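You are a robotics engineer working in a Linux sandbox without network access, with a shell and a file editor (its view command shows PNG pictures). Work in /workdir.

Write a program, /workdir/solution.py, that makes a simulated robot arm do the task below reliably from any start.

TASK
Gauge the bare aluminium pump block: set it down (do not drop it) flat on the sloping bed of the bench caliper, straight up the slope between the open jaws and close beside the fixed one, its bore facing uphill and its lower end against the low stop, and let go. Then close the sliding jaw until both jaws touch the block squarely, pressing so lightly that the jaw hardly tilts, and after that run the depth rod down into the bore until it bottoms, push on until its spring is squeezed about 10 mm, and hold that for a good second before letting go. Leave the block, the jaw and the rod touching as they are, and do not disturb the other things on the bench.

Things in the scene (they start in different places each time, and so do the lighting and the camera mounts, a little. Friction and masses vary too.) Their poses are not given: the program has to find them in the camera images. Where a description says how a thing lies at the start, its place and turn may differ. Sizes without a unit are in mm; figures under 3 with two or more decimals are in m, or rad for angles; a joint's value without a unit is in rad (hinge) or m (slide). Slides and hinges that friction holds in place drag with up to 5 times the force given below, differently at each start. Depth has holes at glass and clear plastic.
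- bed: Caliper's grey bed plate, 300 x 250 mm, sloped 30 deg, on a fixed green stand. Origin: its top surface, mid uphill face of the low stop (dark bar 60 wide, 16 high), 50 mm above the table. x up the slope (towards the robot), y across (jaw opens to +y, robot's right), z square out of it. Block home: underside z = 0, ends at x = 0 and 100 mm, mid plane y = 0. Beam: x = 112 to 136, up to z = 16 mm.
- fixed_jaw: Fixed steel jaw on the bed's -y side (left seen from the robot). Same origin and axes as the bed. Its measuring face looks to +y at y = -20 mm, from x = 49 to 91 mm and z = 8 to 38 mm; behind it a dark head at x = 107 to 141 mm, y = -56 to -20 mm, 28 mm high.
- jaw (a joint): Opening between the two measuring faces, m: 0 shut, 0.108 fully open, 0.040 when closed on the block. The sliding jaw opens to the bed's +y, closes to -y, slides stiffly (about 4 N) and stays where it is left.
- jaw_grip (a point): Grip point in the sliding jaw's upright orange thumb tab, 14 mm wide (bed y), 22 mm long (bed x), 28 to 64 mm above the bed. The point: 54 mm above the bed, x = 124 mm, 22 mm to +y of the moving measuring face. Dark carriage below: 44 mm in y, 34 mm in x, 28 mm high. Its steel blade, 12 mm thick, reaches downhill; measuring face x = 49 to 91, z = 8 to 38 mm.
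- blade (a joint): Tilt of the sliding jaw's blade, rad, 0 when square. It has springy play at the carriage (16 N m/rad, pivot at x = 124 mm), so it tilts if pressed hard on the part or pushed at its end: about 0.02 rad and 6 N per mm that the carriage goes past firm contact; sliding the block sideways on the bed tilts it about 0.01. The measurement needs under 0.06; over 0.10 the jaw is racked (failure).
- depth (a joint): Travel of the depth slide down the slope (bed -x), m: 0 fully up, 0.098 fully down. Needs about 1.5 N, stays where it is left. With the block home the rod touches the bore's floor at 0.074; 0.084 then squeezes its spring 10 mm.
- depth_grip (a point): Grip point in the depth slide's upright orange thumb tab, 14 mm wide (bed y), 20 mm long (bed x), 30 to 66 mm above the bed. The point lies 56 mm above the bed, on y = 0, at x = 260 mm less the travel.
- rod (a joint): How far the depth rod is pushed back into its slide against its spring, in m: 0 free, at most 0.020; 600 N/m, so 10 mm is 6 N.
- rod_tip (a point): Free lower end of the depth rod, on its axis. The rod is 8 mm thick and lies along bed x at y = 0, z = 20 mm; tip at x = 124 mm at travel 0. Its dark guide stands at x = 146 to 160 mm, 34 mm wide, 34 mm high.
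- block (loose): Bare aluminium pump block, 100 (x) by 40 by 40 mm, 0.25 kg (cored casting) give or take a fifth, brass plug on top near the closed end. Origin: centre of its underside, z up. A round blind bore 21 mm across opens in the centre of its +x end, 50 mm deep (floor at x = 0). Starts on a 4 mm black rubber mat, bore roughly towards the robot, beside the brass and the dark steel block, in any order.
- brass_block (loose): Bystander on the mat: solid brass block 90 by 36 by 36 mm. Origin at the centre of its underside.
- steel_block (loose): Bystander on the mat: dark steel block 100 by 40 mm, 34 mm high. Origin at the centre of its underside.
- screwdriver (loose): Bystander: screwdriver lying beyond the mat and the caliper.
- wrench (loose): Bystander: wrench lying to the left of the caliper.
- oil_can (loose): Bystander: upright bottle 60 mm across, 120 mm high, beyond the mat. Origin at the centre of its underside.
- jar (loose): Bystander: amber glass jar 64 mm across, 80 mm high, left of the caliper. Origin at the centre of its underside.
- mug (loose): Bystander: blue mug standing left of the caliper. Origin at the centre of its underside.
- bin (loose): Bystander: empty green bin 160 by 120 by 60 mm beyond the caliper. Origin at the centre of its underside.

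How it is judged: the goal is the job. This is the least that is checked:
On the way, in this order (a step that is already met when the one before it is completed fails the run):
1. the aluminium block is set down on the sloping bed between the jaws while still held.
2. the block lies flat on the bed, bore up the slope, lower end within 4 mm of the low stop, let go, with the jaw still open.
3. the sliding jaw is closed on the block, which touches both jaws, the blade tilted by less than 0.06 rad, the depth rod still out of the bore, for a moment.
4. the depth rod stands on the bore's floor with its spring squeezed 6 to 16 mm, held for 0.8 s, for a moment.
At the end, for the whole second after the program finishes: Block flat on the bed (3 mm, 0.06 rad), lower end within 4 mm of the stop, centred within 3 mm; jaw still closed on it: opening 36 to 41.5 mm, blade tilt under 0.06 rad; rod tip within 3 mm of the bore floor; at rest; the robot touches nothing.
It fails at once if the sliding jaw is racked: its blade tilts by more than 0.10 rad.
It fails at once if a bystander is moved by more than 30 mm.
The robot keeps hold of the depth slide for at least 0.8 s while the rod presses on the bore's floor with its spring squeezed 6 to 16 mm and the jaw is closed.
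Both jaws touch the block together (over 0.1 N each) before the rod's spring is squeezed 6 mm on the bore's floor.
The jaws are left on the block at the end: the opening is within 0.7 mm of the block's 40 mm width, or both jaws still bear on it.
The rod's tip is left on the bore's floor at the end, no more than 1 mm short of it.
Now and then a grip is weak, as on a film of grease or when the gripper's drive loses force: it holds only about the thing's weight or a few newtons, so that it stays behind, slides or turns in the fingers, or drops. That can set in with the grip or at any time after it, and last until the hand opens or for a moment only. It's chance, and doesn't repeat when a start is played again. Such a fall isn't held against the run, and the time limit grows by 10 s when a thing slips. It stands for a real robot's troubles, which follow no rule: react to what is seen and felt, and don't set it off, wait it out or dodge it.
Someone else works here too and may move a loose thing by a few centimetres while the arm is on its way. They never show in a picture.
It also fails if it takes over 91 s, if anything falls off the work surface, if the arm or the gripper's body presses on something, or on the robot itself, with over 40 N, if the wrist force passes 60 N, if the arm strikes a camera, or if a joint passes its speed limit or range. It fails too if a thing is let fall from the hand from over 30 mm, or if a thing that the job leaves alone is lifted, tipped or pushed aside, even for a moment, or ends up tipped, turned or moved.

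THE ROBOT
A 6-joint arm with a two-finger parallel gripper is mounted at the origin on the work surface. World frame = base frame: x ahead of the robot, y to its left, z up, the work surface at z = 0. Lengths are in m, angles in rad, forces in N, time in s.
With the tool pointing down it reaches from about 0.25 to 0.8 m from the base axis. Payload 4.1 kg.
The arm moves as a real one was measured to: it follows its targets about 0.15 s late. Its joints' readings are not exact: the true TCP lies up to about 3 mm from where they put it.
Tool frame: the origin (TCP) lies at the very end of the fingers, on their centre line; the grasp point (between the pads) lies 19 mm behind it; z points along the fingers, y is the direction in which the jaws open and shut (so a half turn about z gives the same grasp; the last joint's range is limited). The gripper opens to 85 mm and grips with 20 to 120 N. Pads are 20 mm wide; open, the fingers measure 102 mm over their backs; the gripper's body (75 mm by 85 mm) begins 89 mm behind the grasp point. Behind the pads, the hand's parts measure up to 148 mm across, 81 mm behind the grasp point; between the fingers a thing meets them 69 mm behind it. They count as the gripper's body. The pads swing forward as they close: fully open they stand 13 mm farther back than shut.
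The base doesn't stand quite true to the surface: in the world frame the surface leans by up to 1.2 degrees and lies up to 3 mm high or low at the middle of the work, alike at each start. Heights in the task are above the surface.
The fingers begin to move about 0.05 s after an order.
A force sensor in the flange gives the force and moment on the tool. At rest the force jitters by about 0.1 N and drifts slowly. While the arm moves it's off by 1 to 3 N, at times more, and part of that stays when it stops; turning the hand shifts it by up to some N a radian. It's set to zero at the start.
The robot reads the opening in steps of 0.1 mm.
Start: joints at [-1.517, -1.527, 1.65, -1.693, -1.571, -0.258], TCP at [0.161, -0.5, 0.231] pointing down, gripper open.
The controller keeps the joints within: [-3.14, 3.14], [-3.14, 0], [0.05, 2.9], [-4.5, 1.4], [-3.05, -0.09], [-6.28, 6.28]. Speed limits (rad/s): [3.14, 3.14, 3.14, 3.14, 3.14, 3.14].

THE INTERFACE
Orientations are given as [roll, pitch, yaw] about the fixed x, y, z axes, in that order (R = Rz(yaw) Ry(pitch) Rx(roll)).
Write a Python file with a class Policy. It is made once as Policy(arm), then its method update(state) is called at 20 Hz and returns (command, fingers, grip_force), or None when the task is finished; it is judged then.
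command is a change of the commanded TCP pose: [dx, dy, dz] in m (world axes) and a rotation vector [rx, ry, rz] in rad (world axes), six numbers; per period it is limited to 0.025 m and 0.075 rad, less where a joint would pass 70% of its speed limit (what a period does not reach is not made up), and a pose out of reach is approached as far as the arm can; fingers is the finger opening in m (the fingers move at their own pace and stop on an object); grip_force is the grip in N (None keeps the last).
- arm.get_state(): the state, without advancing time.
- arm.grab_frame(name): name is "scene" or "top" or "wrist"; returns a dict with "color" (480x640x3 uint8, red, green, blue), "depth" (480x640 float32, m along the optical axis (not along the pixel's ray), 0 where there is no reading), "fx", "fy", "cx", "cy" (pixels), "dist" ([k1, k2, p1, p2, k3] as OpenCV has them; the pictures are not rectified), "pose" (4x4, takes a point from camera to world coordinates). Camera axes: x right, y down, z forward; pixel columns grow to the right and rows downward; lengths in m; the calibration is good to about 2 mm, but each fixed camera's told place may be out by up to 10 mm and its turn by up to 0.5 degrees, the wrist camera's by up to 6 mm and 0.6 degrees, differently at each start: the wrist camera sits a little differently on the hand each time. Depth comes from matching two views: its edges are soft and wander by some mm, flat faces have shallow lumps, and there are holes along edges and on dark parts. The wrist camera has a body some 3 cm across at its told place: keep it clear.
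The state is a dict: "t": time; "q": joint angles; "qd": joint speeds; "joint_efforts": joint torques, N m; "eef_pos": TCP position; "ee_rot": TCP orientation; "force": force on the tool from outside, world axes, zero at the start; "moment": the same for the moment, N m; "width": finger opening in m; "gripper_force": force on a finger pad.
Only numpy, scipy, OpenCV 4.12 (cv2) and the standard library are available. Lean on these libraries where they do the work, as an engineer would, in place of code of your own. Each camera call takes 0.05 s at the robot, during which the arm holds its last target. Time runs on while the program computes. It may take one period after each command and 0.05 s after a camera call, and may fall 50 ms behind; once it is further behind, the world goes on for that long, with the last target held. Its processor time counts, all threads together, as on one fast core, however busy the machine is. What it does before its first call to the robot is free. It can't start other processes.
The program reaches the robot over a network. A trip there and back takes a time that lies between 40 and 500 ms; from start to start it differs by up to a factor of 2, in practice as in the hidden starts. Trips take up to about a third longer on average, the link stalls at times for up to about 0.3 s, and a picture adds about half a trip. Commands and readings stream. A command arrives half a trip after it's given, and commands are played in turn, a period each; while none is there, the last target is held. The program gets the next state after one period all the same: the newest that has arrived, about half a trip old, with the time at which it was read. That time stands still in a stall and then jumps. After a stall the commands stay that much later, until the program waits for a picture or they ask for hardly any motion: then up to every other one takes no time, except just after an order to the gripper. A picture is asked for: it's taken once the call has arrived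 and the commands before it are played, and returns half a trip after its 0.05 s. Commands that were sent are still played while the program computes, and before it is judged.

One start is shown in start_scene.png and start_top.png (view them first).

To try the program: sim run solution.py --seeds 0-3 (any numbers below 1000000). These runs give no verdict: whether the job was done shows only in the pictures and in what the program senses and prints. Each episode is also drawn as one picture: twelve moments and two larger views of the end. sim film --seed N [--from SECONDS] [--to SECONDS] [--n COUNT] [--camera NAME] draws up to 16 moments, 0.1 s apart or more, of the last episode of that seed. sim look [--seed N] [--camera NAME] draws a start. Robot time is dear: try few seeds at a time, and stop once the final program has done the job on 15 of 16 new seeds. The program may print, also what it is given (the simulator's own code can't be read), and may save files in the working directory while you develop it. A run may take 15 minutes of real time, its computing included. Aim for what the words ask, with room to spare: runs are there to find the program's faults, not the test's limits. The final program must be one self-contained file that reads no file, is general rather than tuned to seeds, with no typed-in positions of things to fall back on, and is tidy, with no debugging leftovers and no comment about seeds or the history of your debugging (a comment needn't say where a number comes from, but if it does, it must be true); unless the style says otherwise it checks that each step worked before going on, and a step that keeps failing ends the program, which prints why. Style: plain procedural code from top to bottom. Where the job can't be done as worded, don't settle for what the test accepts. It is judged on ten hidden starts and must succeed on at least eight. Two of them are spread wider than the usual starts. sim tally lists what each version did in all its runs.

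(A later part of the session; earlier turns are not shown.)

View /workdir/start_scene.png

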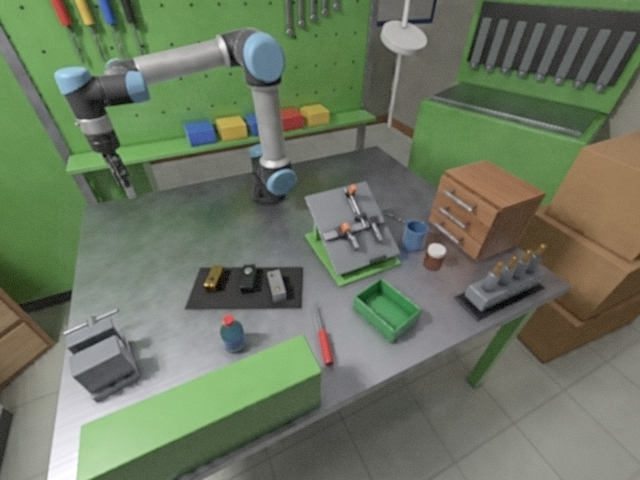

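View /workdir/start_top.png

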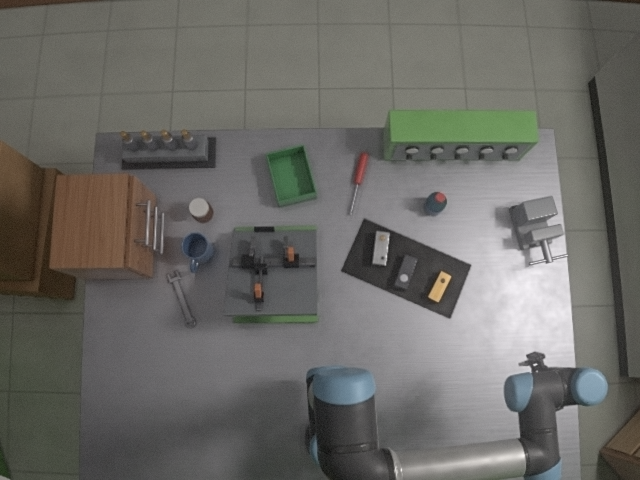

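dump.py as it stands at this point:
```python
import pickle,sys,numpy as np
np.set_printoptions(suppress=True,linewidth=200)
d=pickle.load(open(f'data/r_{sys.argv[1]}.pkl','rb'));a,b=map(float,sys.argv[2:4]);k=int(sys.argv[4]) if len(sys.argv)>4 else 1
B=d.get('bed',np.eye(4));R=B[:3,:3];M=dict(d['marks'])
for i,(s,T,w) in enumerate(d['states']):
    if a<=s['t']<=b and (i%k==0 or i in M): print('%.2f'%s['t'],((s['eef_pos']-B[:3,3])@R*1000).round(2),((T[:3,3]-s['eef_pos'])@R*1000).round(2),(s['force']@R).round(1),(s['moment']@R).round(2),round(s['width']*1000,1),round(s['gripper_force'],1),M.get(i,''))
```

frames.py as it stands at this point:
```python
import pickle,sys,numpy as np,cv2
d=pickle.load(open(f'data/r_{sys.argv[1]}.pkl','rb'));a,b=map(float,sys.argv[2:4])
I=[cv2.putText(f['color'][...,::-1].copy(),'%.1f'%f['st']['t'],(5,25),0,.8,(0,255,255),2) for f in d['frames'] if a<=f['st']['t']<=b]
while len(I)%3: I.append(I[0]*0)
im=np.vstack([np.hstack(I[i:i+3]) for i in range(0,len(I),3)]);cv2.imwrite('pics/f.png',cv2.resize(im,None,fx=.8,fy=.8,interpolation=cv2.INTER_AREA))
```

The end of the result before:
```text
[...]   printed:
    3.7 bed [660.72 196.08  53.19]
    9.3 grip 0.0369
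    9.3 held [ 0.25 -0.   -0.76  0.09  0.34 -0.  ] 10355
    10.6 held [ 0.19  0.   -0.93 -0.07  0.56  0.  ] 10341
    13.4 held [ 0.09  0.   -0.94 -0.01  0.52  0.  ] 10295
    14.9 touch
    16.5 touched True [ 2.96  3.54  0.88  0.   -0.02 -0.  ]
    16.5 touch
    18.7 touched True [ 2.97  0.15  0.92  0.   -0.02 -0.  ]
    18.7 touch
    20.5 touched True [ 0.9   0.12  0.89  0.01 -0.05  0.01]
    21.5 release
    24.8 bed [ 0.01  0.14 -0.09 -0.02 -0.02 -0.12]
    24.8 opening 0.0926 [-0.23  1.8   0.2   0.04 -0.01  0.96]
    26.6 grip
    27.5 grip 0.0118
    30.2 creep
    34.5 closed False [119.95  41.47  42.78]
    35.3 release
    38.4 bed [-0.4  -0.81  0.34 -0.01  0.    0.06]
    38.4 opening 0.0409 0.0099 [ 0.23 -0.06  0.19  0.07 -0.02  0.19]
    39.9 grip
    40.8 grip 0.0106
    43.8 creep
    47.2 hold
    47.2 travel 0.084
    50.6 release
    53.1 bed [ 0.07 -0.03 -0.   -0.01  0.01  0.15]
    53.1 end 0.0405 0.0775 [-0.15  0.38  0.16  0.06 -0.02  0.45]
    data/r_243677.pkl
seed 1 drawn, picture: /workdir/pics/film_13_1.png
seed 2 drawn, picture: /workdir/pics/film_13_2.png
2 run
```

```bash
cd /workdir; python3 dump.py 243677 14.8 23.5 2; echo; python3 dump.py 243677 26.6 36.2 2; python3 frames.py 243677 11 60
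```

```bash
cd /workdir; python3 dump.py 243677 40 51.5 3; echo; python3 dump.py 229013 27 36.5 3; echo;  python3 dump.py 229013 40.5 52 4
```

View /workdir/pics/f.png

```text
14.90 [24.34  4.19 13.66] [-0.   -0.04 -0.23] [-0.9 -1.6 -1.8] [ 0.01  0.46 -0.01] 36.7 80.1 touch
14.99 [24.32  4.2  13.33] [ 0.01 -0.05  0.11] [-0.8 -1.5 -1.8] [ 0.01  0.46 -0.01] 36.7 80.1 
15.10 [24.31  4.18 13.24] [ 0.02 -0.03  0.04] [-0.6 -1.8 -1.9] [ 0.01  0.47 -0.02] 36.7 80.1 
15.20 [24.32  4.19 13.21] [ 0.02 -0.04 -0.22] [-0.8 -1.8 -1.9] [ 0.02  0.47 -0.02] 36.7 80.1 
15.30 [24.32  4.18 13.15] [ 0.02 -0.03 -0.46] [-0.8 -1.8 -1.8] [ 0.01  0.46 -0.01] 36.7 80.1 
15.40 [24.31  4.18 12.93] [ 0.02 -0.03 -0.55] [-0.7 -1.8 -1.5] [ 0.02  0.46 -0.01] 36.7 80.1 
15.49 [24.31  4.2  12.69] [ 0.02 -0.05 -0.61] [-0.6 -1.8 -1.3] [ 0.02  0.47 -0.  ] 36.7 80.1 
15.58 [24.32  4.18 12.39] [ 0.01 -0.03 -0.61] [-0.7 -1.8 -1.6] [ 0.02  0.47 -0.02] 36.7 80.1 
15.69 [24.31  4.2  12.07] [ 0.02 -0.05 -0.59] [-0.8 -1.9 -1.6] [ 0.02  0.46 -0.03] 36.7 80.1 
15.79 [24.31  4.19 11.78] [ 0.02 -0.04 -0.6 ] [-0.5 -1.7 -1.6] [ 0.01  0.46 -0.02] 36.7 80.1 
15.89 [24.32  4.18 11.47] [ 0.01 -0.03 -0.58] [-0.7 -1.8 -1.7] [ 0.01  0.46 -0.01] 36.7 80.1 
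15.99 [24.32  4.19 11.2 ] [ 0.02 -0.04 -0.62] [-0.5 -1.7 -1.6] [ 0.02  0.46 -0.02] 36.7 80.1 
16.08 [24.27  4.18 11.1 ] [ 0.07 -0.03 -0.82] [ 0.1 -1.6  0.8] [ 0.03  0.5  -0.02] 36.7 80.3 
16.19 [24.23  4.18 11.06] [ 0.1  -0.03  0.51] [ 0.3 -1.6  3. ] [ 0.03  0.54 -0.03] 36.7 80.6 
16.29 [24.21  4.18 11.05] [ 0.13 -0.03  0.52] [ 0.1 -1.4  3.3] [ 0.    0.63 -0.03] 36.7 80.7 
16.40 [24.29  4.22 11.16] [ 0.05 -0.07  0.41] [-1.1 -1.8 -1.3] [ 0.01  0.5  -0.01] 36.7 80.1 
16.50 [24.3   4.2  11.26] [ 0.03 -0.05  0.31] [-1.1 -1.7 -1.6] [ 0.02  0.47 -0.01] 36.7 80.1 
16.54 [24.3  4.2 11.3] [ 0.04 -0.05  0.27] [-0.7 -1.5 -1.7] [ 0.01  0.46 -0.02] 36.7 80.1 touch
16.60 [24.33  4.19 11.3 ] [ 0.01 -0.04  0.28] [-0.8 -1.7 -1.6] [ 0.02  0.47 -0.02] 36.7 80.1 
16.69 [24.31  4.19 11.33] [ 0.03 -0.03  0.24] [-1.  -1.4 -1.6] [ 0.02  0.46 -0.01] 36.7 80.1 
16.79 [24.32  4.18 11.34] [ 0.02 -0.33  0.24] [-1.1 -1.7 -1.6] [ 0.02  0.46 -0.02] 36.7 80.1 
16.79 [24.32  4.18 11.34] [ 0.02 -0.63  0.24] [-1.1 -1.7 -1.6] [ 0.02  0.46 -0.02] 36.7 80.1 
17.00 [24.33  4.06 11.33] [ 0.01 -0.81  0.25] [-1.  -1.5 -1.7] [ 0.01  0.47 -0.01] 36.7 80.1 
17.10 [24.32  3.88 11.34] [ 0.02 -0.93  0.24] [-1.  -1.8 -1.8] [ 0.02  0.47 -0.01] 36.7 80.1 
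17.19 [24.31  3.55 11.34] [ 0.02 -0.9   0.23] [-0.8 -1.5 -1.9] [ 0.01  0.46 -0.02] 36.7 80.1 
17.30 [24.31  3.21 11.34] [ 0.02 -0.86  0.23] [-0.8 -1.6 -2. ] [ 0.    0.45 -0.  ] 36.7 80.1 
17.40 [24.31  2.92 11.33] [ 0.02 -0.87  0.24] [-0.8 -1.6 -2.2] [ 0.01  0.46 -0.01] 36.7 80.1 
17.50 [24.31  2.63 11.35] [ 0.02 -0.88  0.22] [-1.3 -1.4 -2.1] [ 0.    0.46 -0.  ] 36.7 80.1 
17.60 [24.31  2.35 11.33] [ 0.02 -0.9   0.24] [-1.2 -1.3 -1.9] [ 0.    0.47 -0.  ] 36.7 80.1 
17.70 [24.32  2.05 11.34] [ 0.01 -0.89  0.24] [-1.3 -1.3 -2.4] [ 0.01  0.47 -0.01] 36.7 80.1 
17.79 [24.31  1.77 11.34] [ 0.02 -0.92  0.24] [-0.8 -1.2 -2.1] [ 0.01  0.46 -0.01] 36.7 80.1 
17.90 [24.3   1.45 11.33] [ 0.02 -0.9   0.24] [-0.7 -1.4 -2.3] [ 0.    0.46 -0.01] 36.7 80.1 
17.99 [24.31  1.16 11.34] [ 0.02 -0.91  0.23] [-0.7 -1.2 -2.1] [ 0.01  0.47 -0.  ] 36.7 80.1 
18.10 [24.31  0.85 11.33] [ 0.02 -0.89  0.24] [-1.  -1.5 -2.1] [ 0.01  0.46 -0.02] 36.7 80.1 
18.20 [24.31  0.54 11.33] [ 0.02 -0.89  0.25] [-0.8 -1.3 -1.9] [ 0.01  0.46 -0.01] 36.7 80.1 
18.29 [24.3   0.42 11.34] [ 0.03 -1.07  0.24] [-0.6  0.5 -1.7] [ 0.51  0.38 -0.08] 36.7 80.1 
18.39 [24.28  0.33 11.33] [0.05 0.52 0.24] [-0.1  2.  -1.9] [ 0.98  0.29 -0.12] 36.7 80.0 
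18.50 [24.28  0.26 11.33] [0.05 0.59 0.24] [ 0.4  3.4 -1.8] [ 1.38  0.17 -0.17] 36.7 80.0 
18.59 [24.27  0.56 11.36] [0.06 0.29 0.22] [-0.7 -0.3 -1.9] [ 0.32  0.41 -0.05] 36.7 80.1 
18.70 [24.3   0.74 11.35] [0.03 0.11 0.23] [-0.9 -1.2 -1.9] [ 0.02  0.46 -0.02] 36.7 80.1 
18.74 [24.3   0.8  11.34] [0.03 0.05 0.24] [-0.9 -1.7 -1.8] [ 0.01  0.47 -0.01] 36.7 80.1 touch
18.80 [24.3   0.84 11.36] [0.03 0.   0.22] [-1.  -1.5 -1.9] [ 0.02  0.47 -0.01] 36.7 80.1 
18.90 [24.31  0.88 11.34] [ 0.02 -0.03  0.24] [-0.9 -1.6 -2.1] [ 0.01  0.46 -0.01] 36.7 80.1 
18.97 [24.31  0.89 11.34] [-0.28 -0.04  0.24] [-1.  -1.8 -2. ] [ 0.01  0.47 -0.01] 36.7 80.1 
18.97 [24.31  0.89 11.34] [-0.58 -0.04  0.24] [-1.  -1.8 -2. ] [ 0.01  0.47 -0.01] 36.7 80.1 
19.20 [24.31  0.88 11.34] [-0.88 -0.03  0.24] [-0.7 -1.6 -1.9] [ 0.02  0.47 -0.02] 36.7 80.1 
19.30 [24.25  0.87 11.35] [-1.12 -0.02  0.22] [-0.9 -1.7 -1.9] [ 0.01  0.47 -0.02] 36.7 80.1 
19.39 [24.06  0.88 11.35] [-1.23 -0.03  0.22] [-0.9 -1.7 -1.9] [ 0.02  0.45 -0.01] 36.7 80.1 
19.49 [23.78  0.88 11.35] [-1.25 -0.03  0.23] [-0.9 -1.7 -2.4] [ 0.01  0.46 -0.01] 36.7 80.1 
19.60 [23.47  0.89 11.33] [-1.24 -0.03  0.25] [-0.7 -1.7 -2.2] [ 0.    0.48 -0.01] 36.7 80.1 
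19.69 [23.18  0.89 11.33] [-1.25 -0.04  0.24] [-0.7 -1.4 -2.3] [ 0.02  0.47 -0.01] 36.7 80.1 
19.80 [22.86  0.89 11.33] [-1.23 -0.04  0.24] [-0.6 -1.6 -2.1] [ 0.01  0.47 -0.02] 36.7 80.1 
19.90 [22.56  0.89 11.35] [-1.23 -0.04  0.22] [-0.7 -1.6 -2.4] [ 0.    0.46 -0.02] 36.7 80.1 
20.00 [22.26  0.89 11.33] [-1.23 -0.04  0.24] [-1.  -1.6 -2.3] [ 0.    0.47 -0.01] 36.7 80.1 
20.09 [22.13  0.87 11.29] [ 0.5  -0.01  0.28] [ 2.4 -1.3 -1.7] [ 0.07 -0.34  0.01] 36.7 80.3 
20.20 [22.02  0.83 11.32] [0.61 0.02 0.26] [ 5.8 -0.7 -0.7] [ 0.24 -1.23 -0.01] 36.7 80.5 
20.30 [21.92  0.85 11.34] [0.71 0.   0.24] [9.2 0.1 0.3] [ 0.4  -2.03 -0.02] 36.7 80.6 
20.40 [21.91  0.82 11.39] [0.72 0.03 0.18] [ 8.9 -0.1 -0. ] [ 0.42 -2.1  -0.02] 36.7 80.7 
20.49 [22.24  0.77 11.3 ] [0.39 0.08 0.28] [-0.1 -1.8 -2.8] [-0.02  0.21  0.01] 36.7 80.1 touched
20.60 [22.46  0.86 11.37] [ 0.17 -0.01  0.2 ] [-0.9 -1.5 -2.4] [-0.    0.45 -0.02] 36.7 80.1 
20.70 [22.57  0.88 11.35] [ 0.06 -0.03  0.08] [-1.  -1.6 -2.4] [ 0.    0.47 -0.01] 36.7 80.1 
20.79 [22.59  0.89 11.35] [ 0.04 -0.04 -0.22] [-1.  -1.7 -2.5] [-0.    0.46 -0.02] 36.7 80.1 
20.89 [22.61  0.88 11.29] [ 0.02 -0.03 -0.47] [-0.9 -1.5 -2.4] [ 0.01  0.46 -0.01] 36.7 80.1 
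21.00 [22.58  0.88 11.17] [ 0.05 -0.02 -0.65] [-0.6 -1.5 -0.7] [ 0.01  0.49 -0.02] 36.7 80.2 
21.09 [22.55  0.89 11.13] [ 0.08 -0.03 -0.  ] [-0.2 -1.6  0.6] [ 0.01  0.52 -0.02] 36.7 80.5 
21.20 [22.51  0.87 11.09] [ 0.12 -0.02  0.04] [ 0.3 -1.1  2.6] [ 0.03  0.56 -0.04] 36.7 80.7 
21.30 [22.52  0.89 11.14] [ 0.11 -0.04 -0.01] [-0.7 -1.7  0.6] [-0.03  0.69 -0.01] 36.7 80.7 
21.40 [22.52  0.9  11.16] [ 0.11 -0.05 -0.03] [-1.3 -1.5 -0.2] [-0.    0.68 -0.01] 36.7 80.5 
21.50 [22.52  0.92 11.16] [ 0.11 -0.07 -0.03] [-1.3 -1.6 -0.4] [ 0.01  0.69 -0.02] 36.7 80.5 release
21.75 [22.53  0.91 11.18] [ 0.1  -0.06 -0.05] [-1.1 -1.5 -0.7] [ 0.02  0.68 -0.03] 36.7 80.5 
21.85 [22.62  0.89 10.93] [ 0.01 -0.04  0.2 ] [-1.  -1.4 -2. ] [-0.01  0.44 -0.  ] 40.1 4.1 
21.95 [22.63  0.86 11.08] [ 0.   -0.01  0.05] [-0.2 -1.4 -0.4] [ 0.    0.29 -0.01] 44.0 0.0 
22.05 [22.63  0.86 11.14] [ 0.   -0.01 -0.01] [-0.3 -1.2 -0.3] [ 0.01  0.3  -0.01] 47.8 0.0 
22.15 [22.64  0.86 11.13] [-0.01 -0.    0.  ] [-0.1 -1.3 -0.3] [ 0.02  0.3  -0.01] 51.7 0.0 
22.24 [22.63  0.86 11.13] [-0.   -0.01  0.  ] [-0.3 -1.3 -0.2] [ 0.01  0.3  -0.01] 55.2 0.0 
22.35 [22.63  0.86 11.11] [-0.   -0.    0.02] [-0.  -1.3 -0.4] [ 0.    0.31 -0.01] 55.9 0.0 
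22.44 [22.64  0.86 11.13] [-0.01 -0.01  2.5 ] [-0.1 -0.9 -0.4] [ 0.01  0.3  -0.01] 55.9 0.0 
22.55 [22.64  0.85 11.14] [-0.01 -0.01 11.99] [-0.3 -1.2 -0.5] [ 0.01  0.29 -0.01] 55.9 0.0 
22.65 [22.69  0.89 12.27] [-0.06 -0.05 22.86] [ 0.4 -1.3 -1. ] [ 0.01  0.27 -0.01] 55.9 0.0 
22.74 [22.69  0.87 17.13] [-0.05 -0.03 30.  ] [ 0.4 -1.  -1.1] [ 0.    0.28 -0.01] 55.9 0.0 
22.84 [22.6  0.8 26.7] [ 0.03  0.02 32.43] [ 0.  -1.6 -1.2] [ 0.01  0.29 -0.01] 55.9 0.0 
22.95 [22.53  0.81 39.08] [ 0.1   0.01 29.55] [-0.2 -1.7 -1.5] [ 0.01  0.3  -0.01] 55.9 0.0 
23.05 [22.51  0.79 50.93] [ 0.12  0.03 20.2 ] [ 0.6 -1.3 -1.5] [ 0.    0.31 -0.02] 55.9 0.0 
23.15 [22.47  0.79 61.73] [0.16 0.03 9.4 ] [ 0.6 -1.1  0.3] [ 0.01  0.33 -0.02] 55.9 0.0 
23.24 [22.49  0.81 67.87] [0.14 0.01 3.26] [ 0.1 -1.4 -0.3] [ 0.01  0.33 -0.02] 55.9 0.0 
23.35 [22.57  0.82 70.36] [ 0.06 -0.01  0.78] [ 0.2 -1.7 -0.5] [-0.    0.32 -0.01] 55.9 0.0 
23.44 [22.61  0.83 70.9 ] [0.25 0.06 0.28] [ 0.6 -1.4 -0.6] [ 0.    0.31 -0.02] 55.9 0.0 

26.68 [120.69  94.96  41.78] [-0.01 -0.02 -0.06] [ 0.4 -0.9  0.1] [ 0.01  0.28 -0.01] 32.0 0.0 
26.78 [120.68  94.94  41.73] [-0.   -0.   -0.02] [ 0.1 -0.8 -0. ] [ 0.01  0.29 -0.01] 28.8 0.0 
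26.88 [120.69  94.95  41.72] [-0.01 -0.01 -0.01] [ 0.3 -0.7  0.1] [ 0.01  0.29 -0.01] 24.8 0.0 
26.98 [120.68  94.95  41.72] [-0. -0. -0.] [ 0.4 -0.8 -0.2] [ 0.01  0.29 -0.01] 21.5 0.0 
27.07 [120.68  94.95  41.73] [ 0.   -0.   -0.01] [ 0.2 -0.9 -0.1] [ 0.01  0.29 -0.01] 17.4 0.0 
27.18 [120.71  94.55  41.74] [-0.03  0.39 -0.02] [ 0.8 -6.9  2.5] [-1.44  0.36  0.51] 13.6 6.8 
27.28 [120.74  94.53  41.93] [-0.06  0.41 -0.22] [ 1.2 -4.4  1.9] [-0.92  0.16  0.31] 11.8 41.3 
27.38 [120.75  94.53  41.93] [-0.07  0.42 -0.22] [ 1.3 -4.   1.8] [-0.92  0.16  0.31] 11.8 41.3 
27.48 [120.74  94.53  41.93] [-0.06  0.24 -0.21] [ 1.5 -4.2  2. ] [-0.92  0.17  0.32] 11.8 41.3 grip
27.74 [120.74  94.53  41.94] [-0.06 -1.75 -0.22] [ 1.3 -4.3  2.2] [-0.92  0.16  0.31] 11.8 41.3 
27.85 [120.74  94.44  41.92] [-0.09 -5.5  -0.21] [ 1.7 -2.1  2.2] [-0.41  0.09  0.15] 11.8 41.4 
27.95 [120.71  94.01  41.96] [-0.06 -9.06 -0.25] [3.9 8.3 3. ] [ 2.6  -0.39 -0.88] 11.8 41.5 
28.04 [120.69  92.3   41.98] [ -0.06 -11.36  -0.27] [ 4.3 11.5  3. ] [ 3.31 -0.67 -1.1 ] 11.8 41.6 
28.14 [120.7   88.91  42.  ] [ -0.09 -11.96  -0.29] [ 5.1 11.2  3.4] [ 3.3  -0.76 -1.08] 11.8 41.6 
28.24 [120.67  85.07  42.05] [ -0.08 -12.12  -0.34] [ 5.2 11.1  3.7] [ 3.28 -0.78 -1.08] 11.8 41.6 
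28.33 [120.65  81.45  42.08] [ -0.07 -12.51  -0.37] [ 5.6 11.3  3.9] [ 3.29 -0.78 -1.08] 11.8 41.7 
28.45 [120.63  76.86  42.12] [ -0.06 -11.91  -0.41] [ 5.2 10.8  4.2] [ 3.27 -0.77 -1.08] 11.8 41.7 
28.55 [120.61  73.71  42.13] [ -0.06 -12.77  -0.43] [ 5.6 11.1  4.9] [ 3.27 -0.75 -1.1 ] 11.8 41.8 
28.65 [120.6   70.68  42.18] [ -0.06 -13.74  -0.47] [ 5.2 11.4  5.1] [ 3.29 -0.78 -1.09] 11.8 41.8 
28.75 [120.57  67.    42.2 ] [ -0.05 -14.05  -0.5 ] [ 5.6 10.7  5.1] [ 3.28 -0.78 -1.09] 11.8 41.8 
28.85 [120.56  63.09  42.24] [ -0.05 -13.5   -0.54] [ 5.9 10.8  5.9] [ 3.28 -0.77 -1.09] 11.8 41.9 
28.95 [120.55  59.09  42.29] [ -0.04 -10.67  -0.59] [ 6.1 11.2  5.8] [ 3.28 -0.76 -1.09] 11.8 41.9 
29.05 [120.53  55.16  42.32] [-0.02 -6.79 -0.62] [ 5.8 11.4  6.5] [ 3.27 -0.75 -1.08] 11.8 41.9 
29.15 [120.5   52.01  42.36] [ 0.01 -3.63 -0.65] [ 6.  10.9  6.8] [ 3.23 -0.72 -1.08] 11.8 42.0 
29.25 [120.47  50.42  42.39] [ 0.04 -2.04 -0.69] [ 5.8 11.1  6.6] [ 3.22 -0.6  -1.08] 11.8 42.0 
29.35 [120.46  49.92  42.4 ] [ 0.04 -1.55 -0.7 ] [ 6.  10.9  6.6] [ 3.24 -0.61 -1.09] 11.8 42.0 
29.43 [120.47  49.79  42.42] [ 0.04 -1.41 -0.71] [ 6.1 10.9  6.4] [ 3.23 -0.61 -1.08] 11.8 42.0 
29.55 [120.47  49.76  42.4 ] [ 0.04 -1.38 -0.7 ] [ 5.9 11.   6.6] [ 3.24 -0.61 -1.08] 11.8 42.0 
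29.65 [120.46  49.75  42.4 ] [ 0.04 -1.37 -0.7 ] [ 6.  11.3  6.9] [ 3.24 -0.61 -1.07] 11.8 42.0 
29.75 [120.47  49.75  42.4 ] [ 0.04 -1.37 -0.7 ] [ 5.9 11.1  6.5] [ 3.23 -0.61 -1.07] 11.8 42.0 
29.84 [120.48  49.74  42.41] [ 0.03 -1.36 -0.7 ] [ 6.  10.9  6.3] [ 3.24 -0.61 -1.08] 11.8 42.0 
29.95 [120.47  49.73  42.41] [ 0.04 -1.36 -0.71] [ 6.2 10.9  6.6] [ 3.24 -0.61 -1.08] 11.8 42.0 
30.05 [120.48  49.74  42.4 ] [ 0.03 -1.36 -0.7 ] [ 6.  11.1  6.9] [ 3.24 -0.61 -1.07] 11.8 42.0 
30.14 [120.47  49.74  42.4 ] [ 0.04 -1.36 -0.7 ] [ 5.9 10.9  6.3] [ 3.25 -0.62 -1.07] 11.8 42.0 
30.25 [120.47  49.74  42.41] [ 0.04 -1.47 -0.71] [ 6.1 11.   6.4] [ 3.25 -0.62 -1.07] 11.8 42.0 creep
30.35 [120.47  49.73  42.41] [ 0.04 -1.66 -0.71] [ 6.1 11.1  6.6] [ 3.24 -0.62 -1.07] 11.8 42.0 
30.43 [120.47  49.72  42.41] [ 0.03 -1.84 -0.71] [ 6.1 11.   6.4] [ 3.25 -0.61 -1.08] 11.8 42.0 
30.55 [120.47  49.56  42.42] [ 0.04 -1.89 -0.72] [ 5.9 11.   6.4] [ 3.25 -0.6  -1.07] 11.8 42.0 
30.63 [120.46  49.41  42.41] [ 0.04 -1.93 -0.71] [ 6.3 11.2  6.1] [ 3.24 -0.61 -1.08] 11.8 42.0 
30.63 [120.46  49.41  42.41] [ 0.04 -2.13 -0.71] [ 6.3 11.2  6.1] [ 3.24 -0.61 -1.08] 11.8 42.0 
30.63 [120.46  49.41  42.41] [ 0.04 -2.33 -0.71] [ 6.3 11.2  6.1] [ 3.24 -0.61 -1.08] 11.8 42.0 
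30.95 [120.46  48.97  42.4 ] [ 0.04 -2.09 -0.7 ] [ 5.7 11.1  6.4] [ 3.24 -0.61 -1.06] 11.8 42.0 
31.04 [120.46  48.83  42.41] [ 0.04 -2.15 -0.71] [ 6.  11.1  6.3] [ 3.24 -0.62 -1.06] 11.8 42.0 
31.14 [120.47  48.55  42.42] [ 0.03 -2.07 -0.71] [ 5.7 11.   6.5] [ 3.24 -0.61 -1.07] 11.8 42.0 
31.25 [120.45  48.24  42.41] [ 0.05 -1.96 -0.71] [ 5.6 11.2  6.6] [ 3.25 -0.61 -1.08] 11.8 42.0 
31.34 [120.46  48.    42.41] [ 0.04 -1.92 -0.71] [ 5.7 11.2  6.7] [ 3.25 -0.61 -1.07] 11.8 42.0 
31.44 [120.45  47.8   42.42] [ 0.04 -1.92 -0.72] [ 5.5 10.9  6.7] [ 3.24 -0.61 -1.07] 11.8 42.0 
31.54 [120.45  47.59  42.43] [ 0.05 -1.91 -0.73] [ 5.6 11.   6.5] [ 3.24 -0.61 -1.07] 11.8 42.0 
31.65 [120.46  47.37  42.43] [ 0.04 -1.89 -0.73] [ 5.4 10.9  6.8] [ 3.24 -0.61 -1.07] 11.8 42.0 
31.75 [120.46  47.16  42.42] [ 0.04 -1.88 -0.72] [ 5.4 11.3  6.9] [ 3.25 -0.62 -1.08] 11.8 42.0 
31.85 [120.45  46.96  42.43] [ 0.04 -1.89 -0.73] [ 5.5 10.6  6.7] [ 3.24 -0.61 -1.07] 11.8 42.0 
31.95 [120.45  46.76  42.43] [ 0.04 -1.88 -0.73] [ 5.8 10.9  6.5] [ 3.24 -0.61 -1.07] 11.8 42.0 
32.05 [120.44  46.56  42.44] [ 0.05 -1.88 -0.74] [ 5.7 10.8  6.5] [ 3.24 -0.61 -1.08] 11.8 42.0 
32.14 [120.45  46.38  42.43] [ 0.04 -1.9  -0.73] [ 5.7 10.9  6.9] [ 3.24 -0.62 -1.07] 11.8 42.0 
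32.25 [120.46  46.15  42.44] [ 0.03 -1.88 -0.74] [ 5.8 10.9  6.5] [ 3.24 -0.61 -1.08] 11.8 42.0 
32.35 [120.45  45.96  42.43] [ 0.04 -1.88 -0.73] [ 5.9 10.9  6.7] [ 3.25 -0.61 -1.06] 11.8 42.0 
32.45 [120.44  45.76  42.44] [ 0.04 -1.88 -0.74] [ 6.  10.7  6.8] [ 3.24 -0.62 -1.07] 11.8 42.0 
32.48 [120.45  45.7   42.45] [ 0.04 -2.02 -0.75] [ 6.  10.8  6.8] [ 3.24 -0.61 -1.07] 11.8 42.0 
32.64 [120.44  45.37  42.44] [ 0.04 -1.9  -0.74] [ 6.  10.8  6.5] [ 3.24 -0.61 -1.07] 11.8 42.0 
32.74 [120.45  45.21  42.45] [ 0.04 -1.93 -0.75] [ 6.2 10.9  6.6] [ 3.24 -0.61 -1.08] 11.8 42.0 
32.85 [120.45  45.    42.45] [ 0.04 -1.93 -0.75] [ 6.  10.8  6.8] [ 3.25 -0.61 -1.07] 11.8 42.0 
32.95 [120.44  44.82  42.45] [ 0.04 -1.94 -0.75] [ 6.2 11.   6.9] [ 3.25 -0.62 -1.06] 11.8 42.0 
33.04 [120.44  44.63  42.45] [ 0.05 -1.96 -0.75] [ 6.  10.7  7. ] [ 3.25 -0.61 -1.07] 11.8 42.0 
33.15 [120.44  44.4   42.45] [ 0.04 -1.92 -0.75] [ 6.1 11.2  7. ] [ 3.24 -0.61 -1.07] 11.8 42.0 
33.25 [120.43  44.21  42.46] [ 0.05 -1.93 -0.76] [ 6.  11.4  6.8] [ 3.23 -0.6  -1.07] 11.8 42.0 
33.34 [120.44  44.02  42.46] [ 0.04 -1.95 -0.76] [ 6.1 11.1  6.8] [ 3.24 -0.61 -1.08] 11.8 42.0 
33.44 [120.44  43.82  42.47] [ 0.04 -1.94 -0.77] [ 5.8 11.1  7. ] [ 3.24 -0.61 -1.08] 11.8 42.0 
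33.55 [120.44  43.61  42.46] [ 0.05 -1.93 -0.76] [ 6.1 10.7  7.1] [ 3.24 -0.6  -1.08] 11.8 42.0 
33.65 [120.43  43.41  42.47] [ 0.05 -1.93 -0.77] [ 6.  11.   7.2] [ 3.24 -0.6  -1.08] 11.8 42.0 
33.75 [120.43  43.21  42.47] [ 0.05 -1.94 -0.76] [ 5.8 11.   7. ] [ 3.24 -0.61 -1.07] 11.8 42.0 
33.85 [120.44  43.    42.48] [ 0.04 -1.93 -0.78] [ 6.2 10.9  7. ] [ 3.25 -0.61 -1.08] 11.8 42.0 
33.94 [120.43  42.83  42.47] [ 0.05 -1.95 -0.77] [ 5.6 11.4  7. ] [ 3.25 -0.61 -1.07] 11.8 42.0 
34.05 [120.44  42.62  42.47] [ 0.04 -1.94 -0.77] [ 5.9 11.5  7.1] [ 3.35 -0.63 -1.12] 11.8 42.0 
34.15 [120.43  42.47  42.47] [ 0.04 -1.99 -0.77] [ 6.1 11.7  7.2] [ 3.4  -0.65 -1.13] 11.8 42.0 
34.24 [120.43  42.3   42.46] [ 0.04 -2.03 -0.76] [ 5.8 11.9  7.2] [ 3.42 -0.66 -1.14] 11.8 42.0 
34.35 [120.43  42.08  42.46] [ 0.05 -2.01 -0.76] [ 6.1 11.7  7.3] [ 3.43 -0.67 -1.14] 11.8 42.0 
34.44 [120.43  41.89  42.48] [ 0.05 -2.02 -0.78] [ 6.  11.6  7.1] [ 3.43 -0.66 -1.15] 11.8 42.0 
34.47 [120.43  41.85  42.48] [ 0.04 -1.97 -0.78] [ 5.7 11.6  7.3] [ 3.43 -0.66 -1.13] 11.8 42.0 closed
34.47 [120.43  41.85  42.48] [ 0.04 -1.97 -0.78] [ 5.7 11.6  7.3] [ 3.43 -0.66 -1.13] 11.8 42.0 
34.64 [120.43  41.52  42.48] [ 0.04 -1.64 -0.78] [ 6.1 11.8  7.1] [ 3.42 -0.66 -1.14] 11.8 42.0 
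34.75 [120.43  41.38  42.49] [ 0.05 -1.51 -0.79] [ 5.9 11.6  7.3] [ 3.42 -0.66 -1.13] 11.8 42.0 
34.85 [120.42  41.33  42.49] [ 0.05 -1.46 -0.8 ] [ 6.  11.7  7.1] [ 3.42 -0.66 -1.14] 11.8 42.0 
34.95 [120.41  41.32  42.49] [ 0.06 -1.45 -0.79] [ 6.  11.7  7. ] [ 3.42 -0.67 -1.14] 11.8 42.0 
35.04 [120.43  41.31  42.48] [ 0.05 -1.44 -0.78] [ 5.9 11.7  7.1] [ 3.42 -0.66 -1.15] 11.8 42.0 
35.14 [120.42  41.31  42.48] [ 0.05 -1.44 -0.78] [ 6.1 11.8  7.1] [ 3.42 -0.67 -1.14] 11.8 42.0 
35.23 [120.43  41.32  42.48] [ 0.05 -1.45 -0.78] [ 5.9 11.8  6.9] [ 3.43 -0.66 -1.14] 11.8 42.0 
35.28 [120.42  41.31  42.5 ] [ 0.05 -1.44 -0.8 ] [ 5.9 12.   7.2] [ 3.43 -0.66 -1.14] 11.8 42.0 release
35.50 [120.42  41.32  42.48] [ 0.05 -1.45 -0.78] [ 5.8 11.5  7. ] [ 3.42 -0.67 -1.14] 11.8 42.0 
35.60 [120.42  41.3   42.37] [ 0.06 -1.43 -0.67] [ 3.9 11.4  5.5] [ 3.21 -0.25 -1.1 ] 13.5 12.3 
35.70 [120.42  40.36  42.13] [ 0.05 -0.48 -0.43] [ 0.3 -1.5 -0.6] [-0.06  0.27  0.01] 17.0 0.0 
35.80 [120.47  39.94  41.74] [ 0.   -0.06 -0.04] [-0.1 -1.5 -0.4] [ 0.01  0.29 -0.01] 20.7 0.0 
35.90 [120.49  39.89  41.7 ] [-0.02 -0.01 -0.  ] [-0.  -1.3 -0.2] [ 0.01  0.29 -0.01] 24.4 0.0 
35.99 [120.48  39.88  41.69] [-0.01 -0.    0.01] [-0.2 -1.5 -0.1] [ 0.01  0.28 -0.01] 27.9 0.0 
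36.10 [120.48  39.88  41.69] [-0.   -0.01  0.01] [-0.3 -1.5 -0. ] [ 0.01  0.27 -0.01] 31.8 0.0 
36.19 [120.47  39.88  41.7 ] [ 0. -0. -0.] [ 0.1 -1.3  0. ] [ 0.01  0.29 -0.01] 32.0 0.0
```

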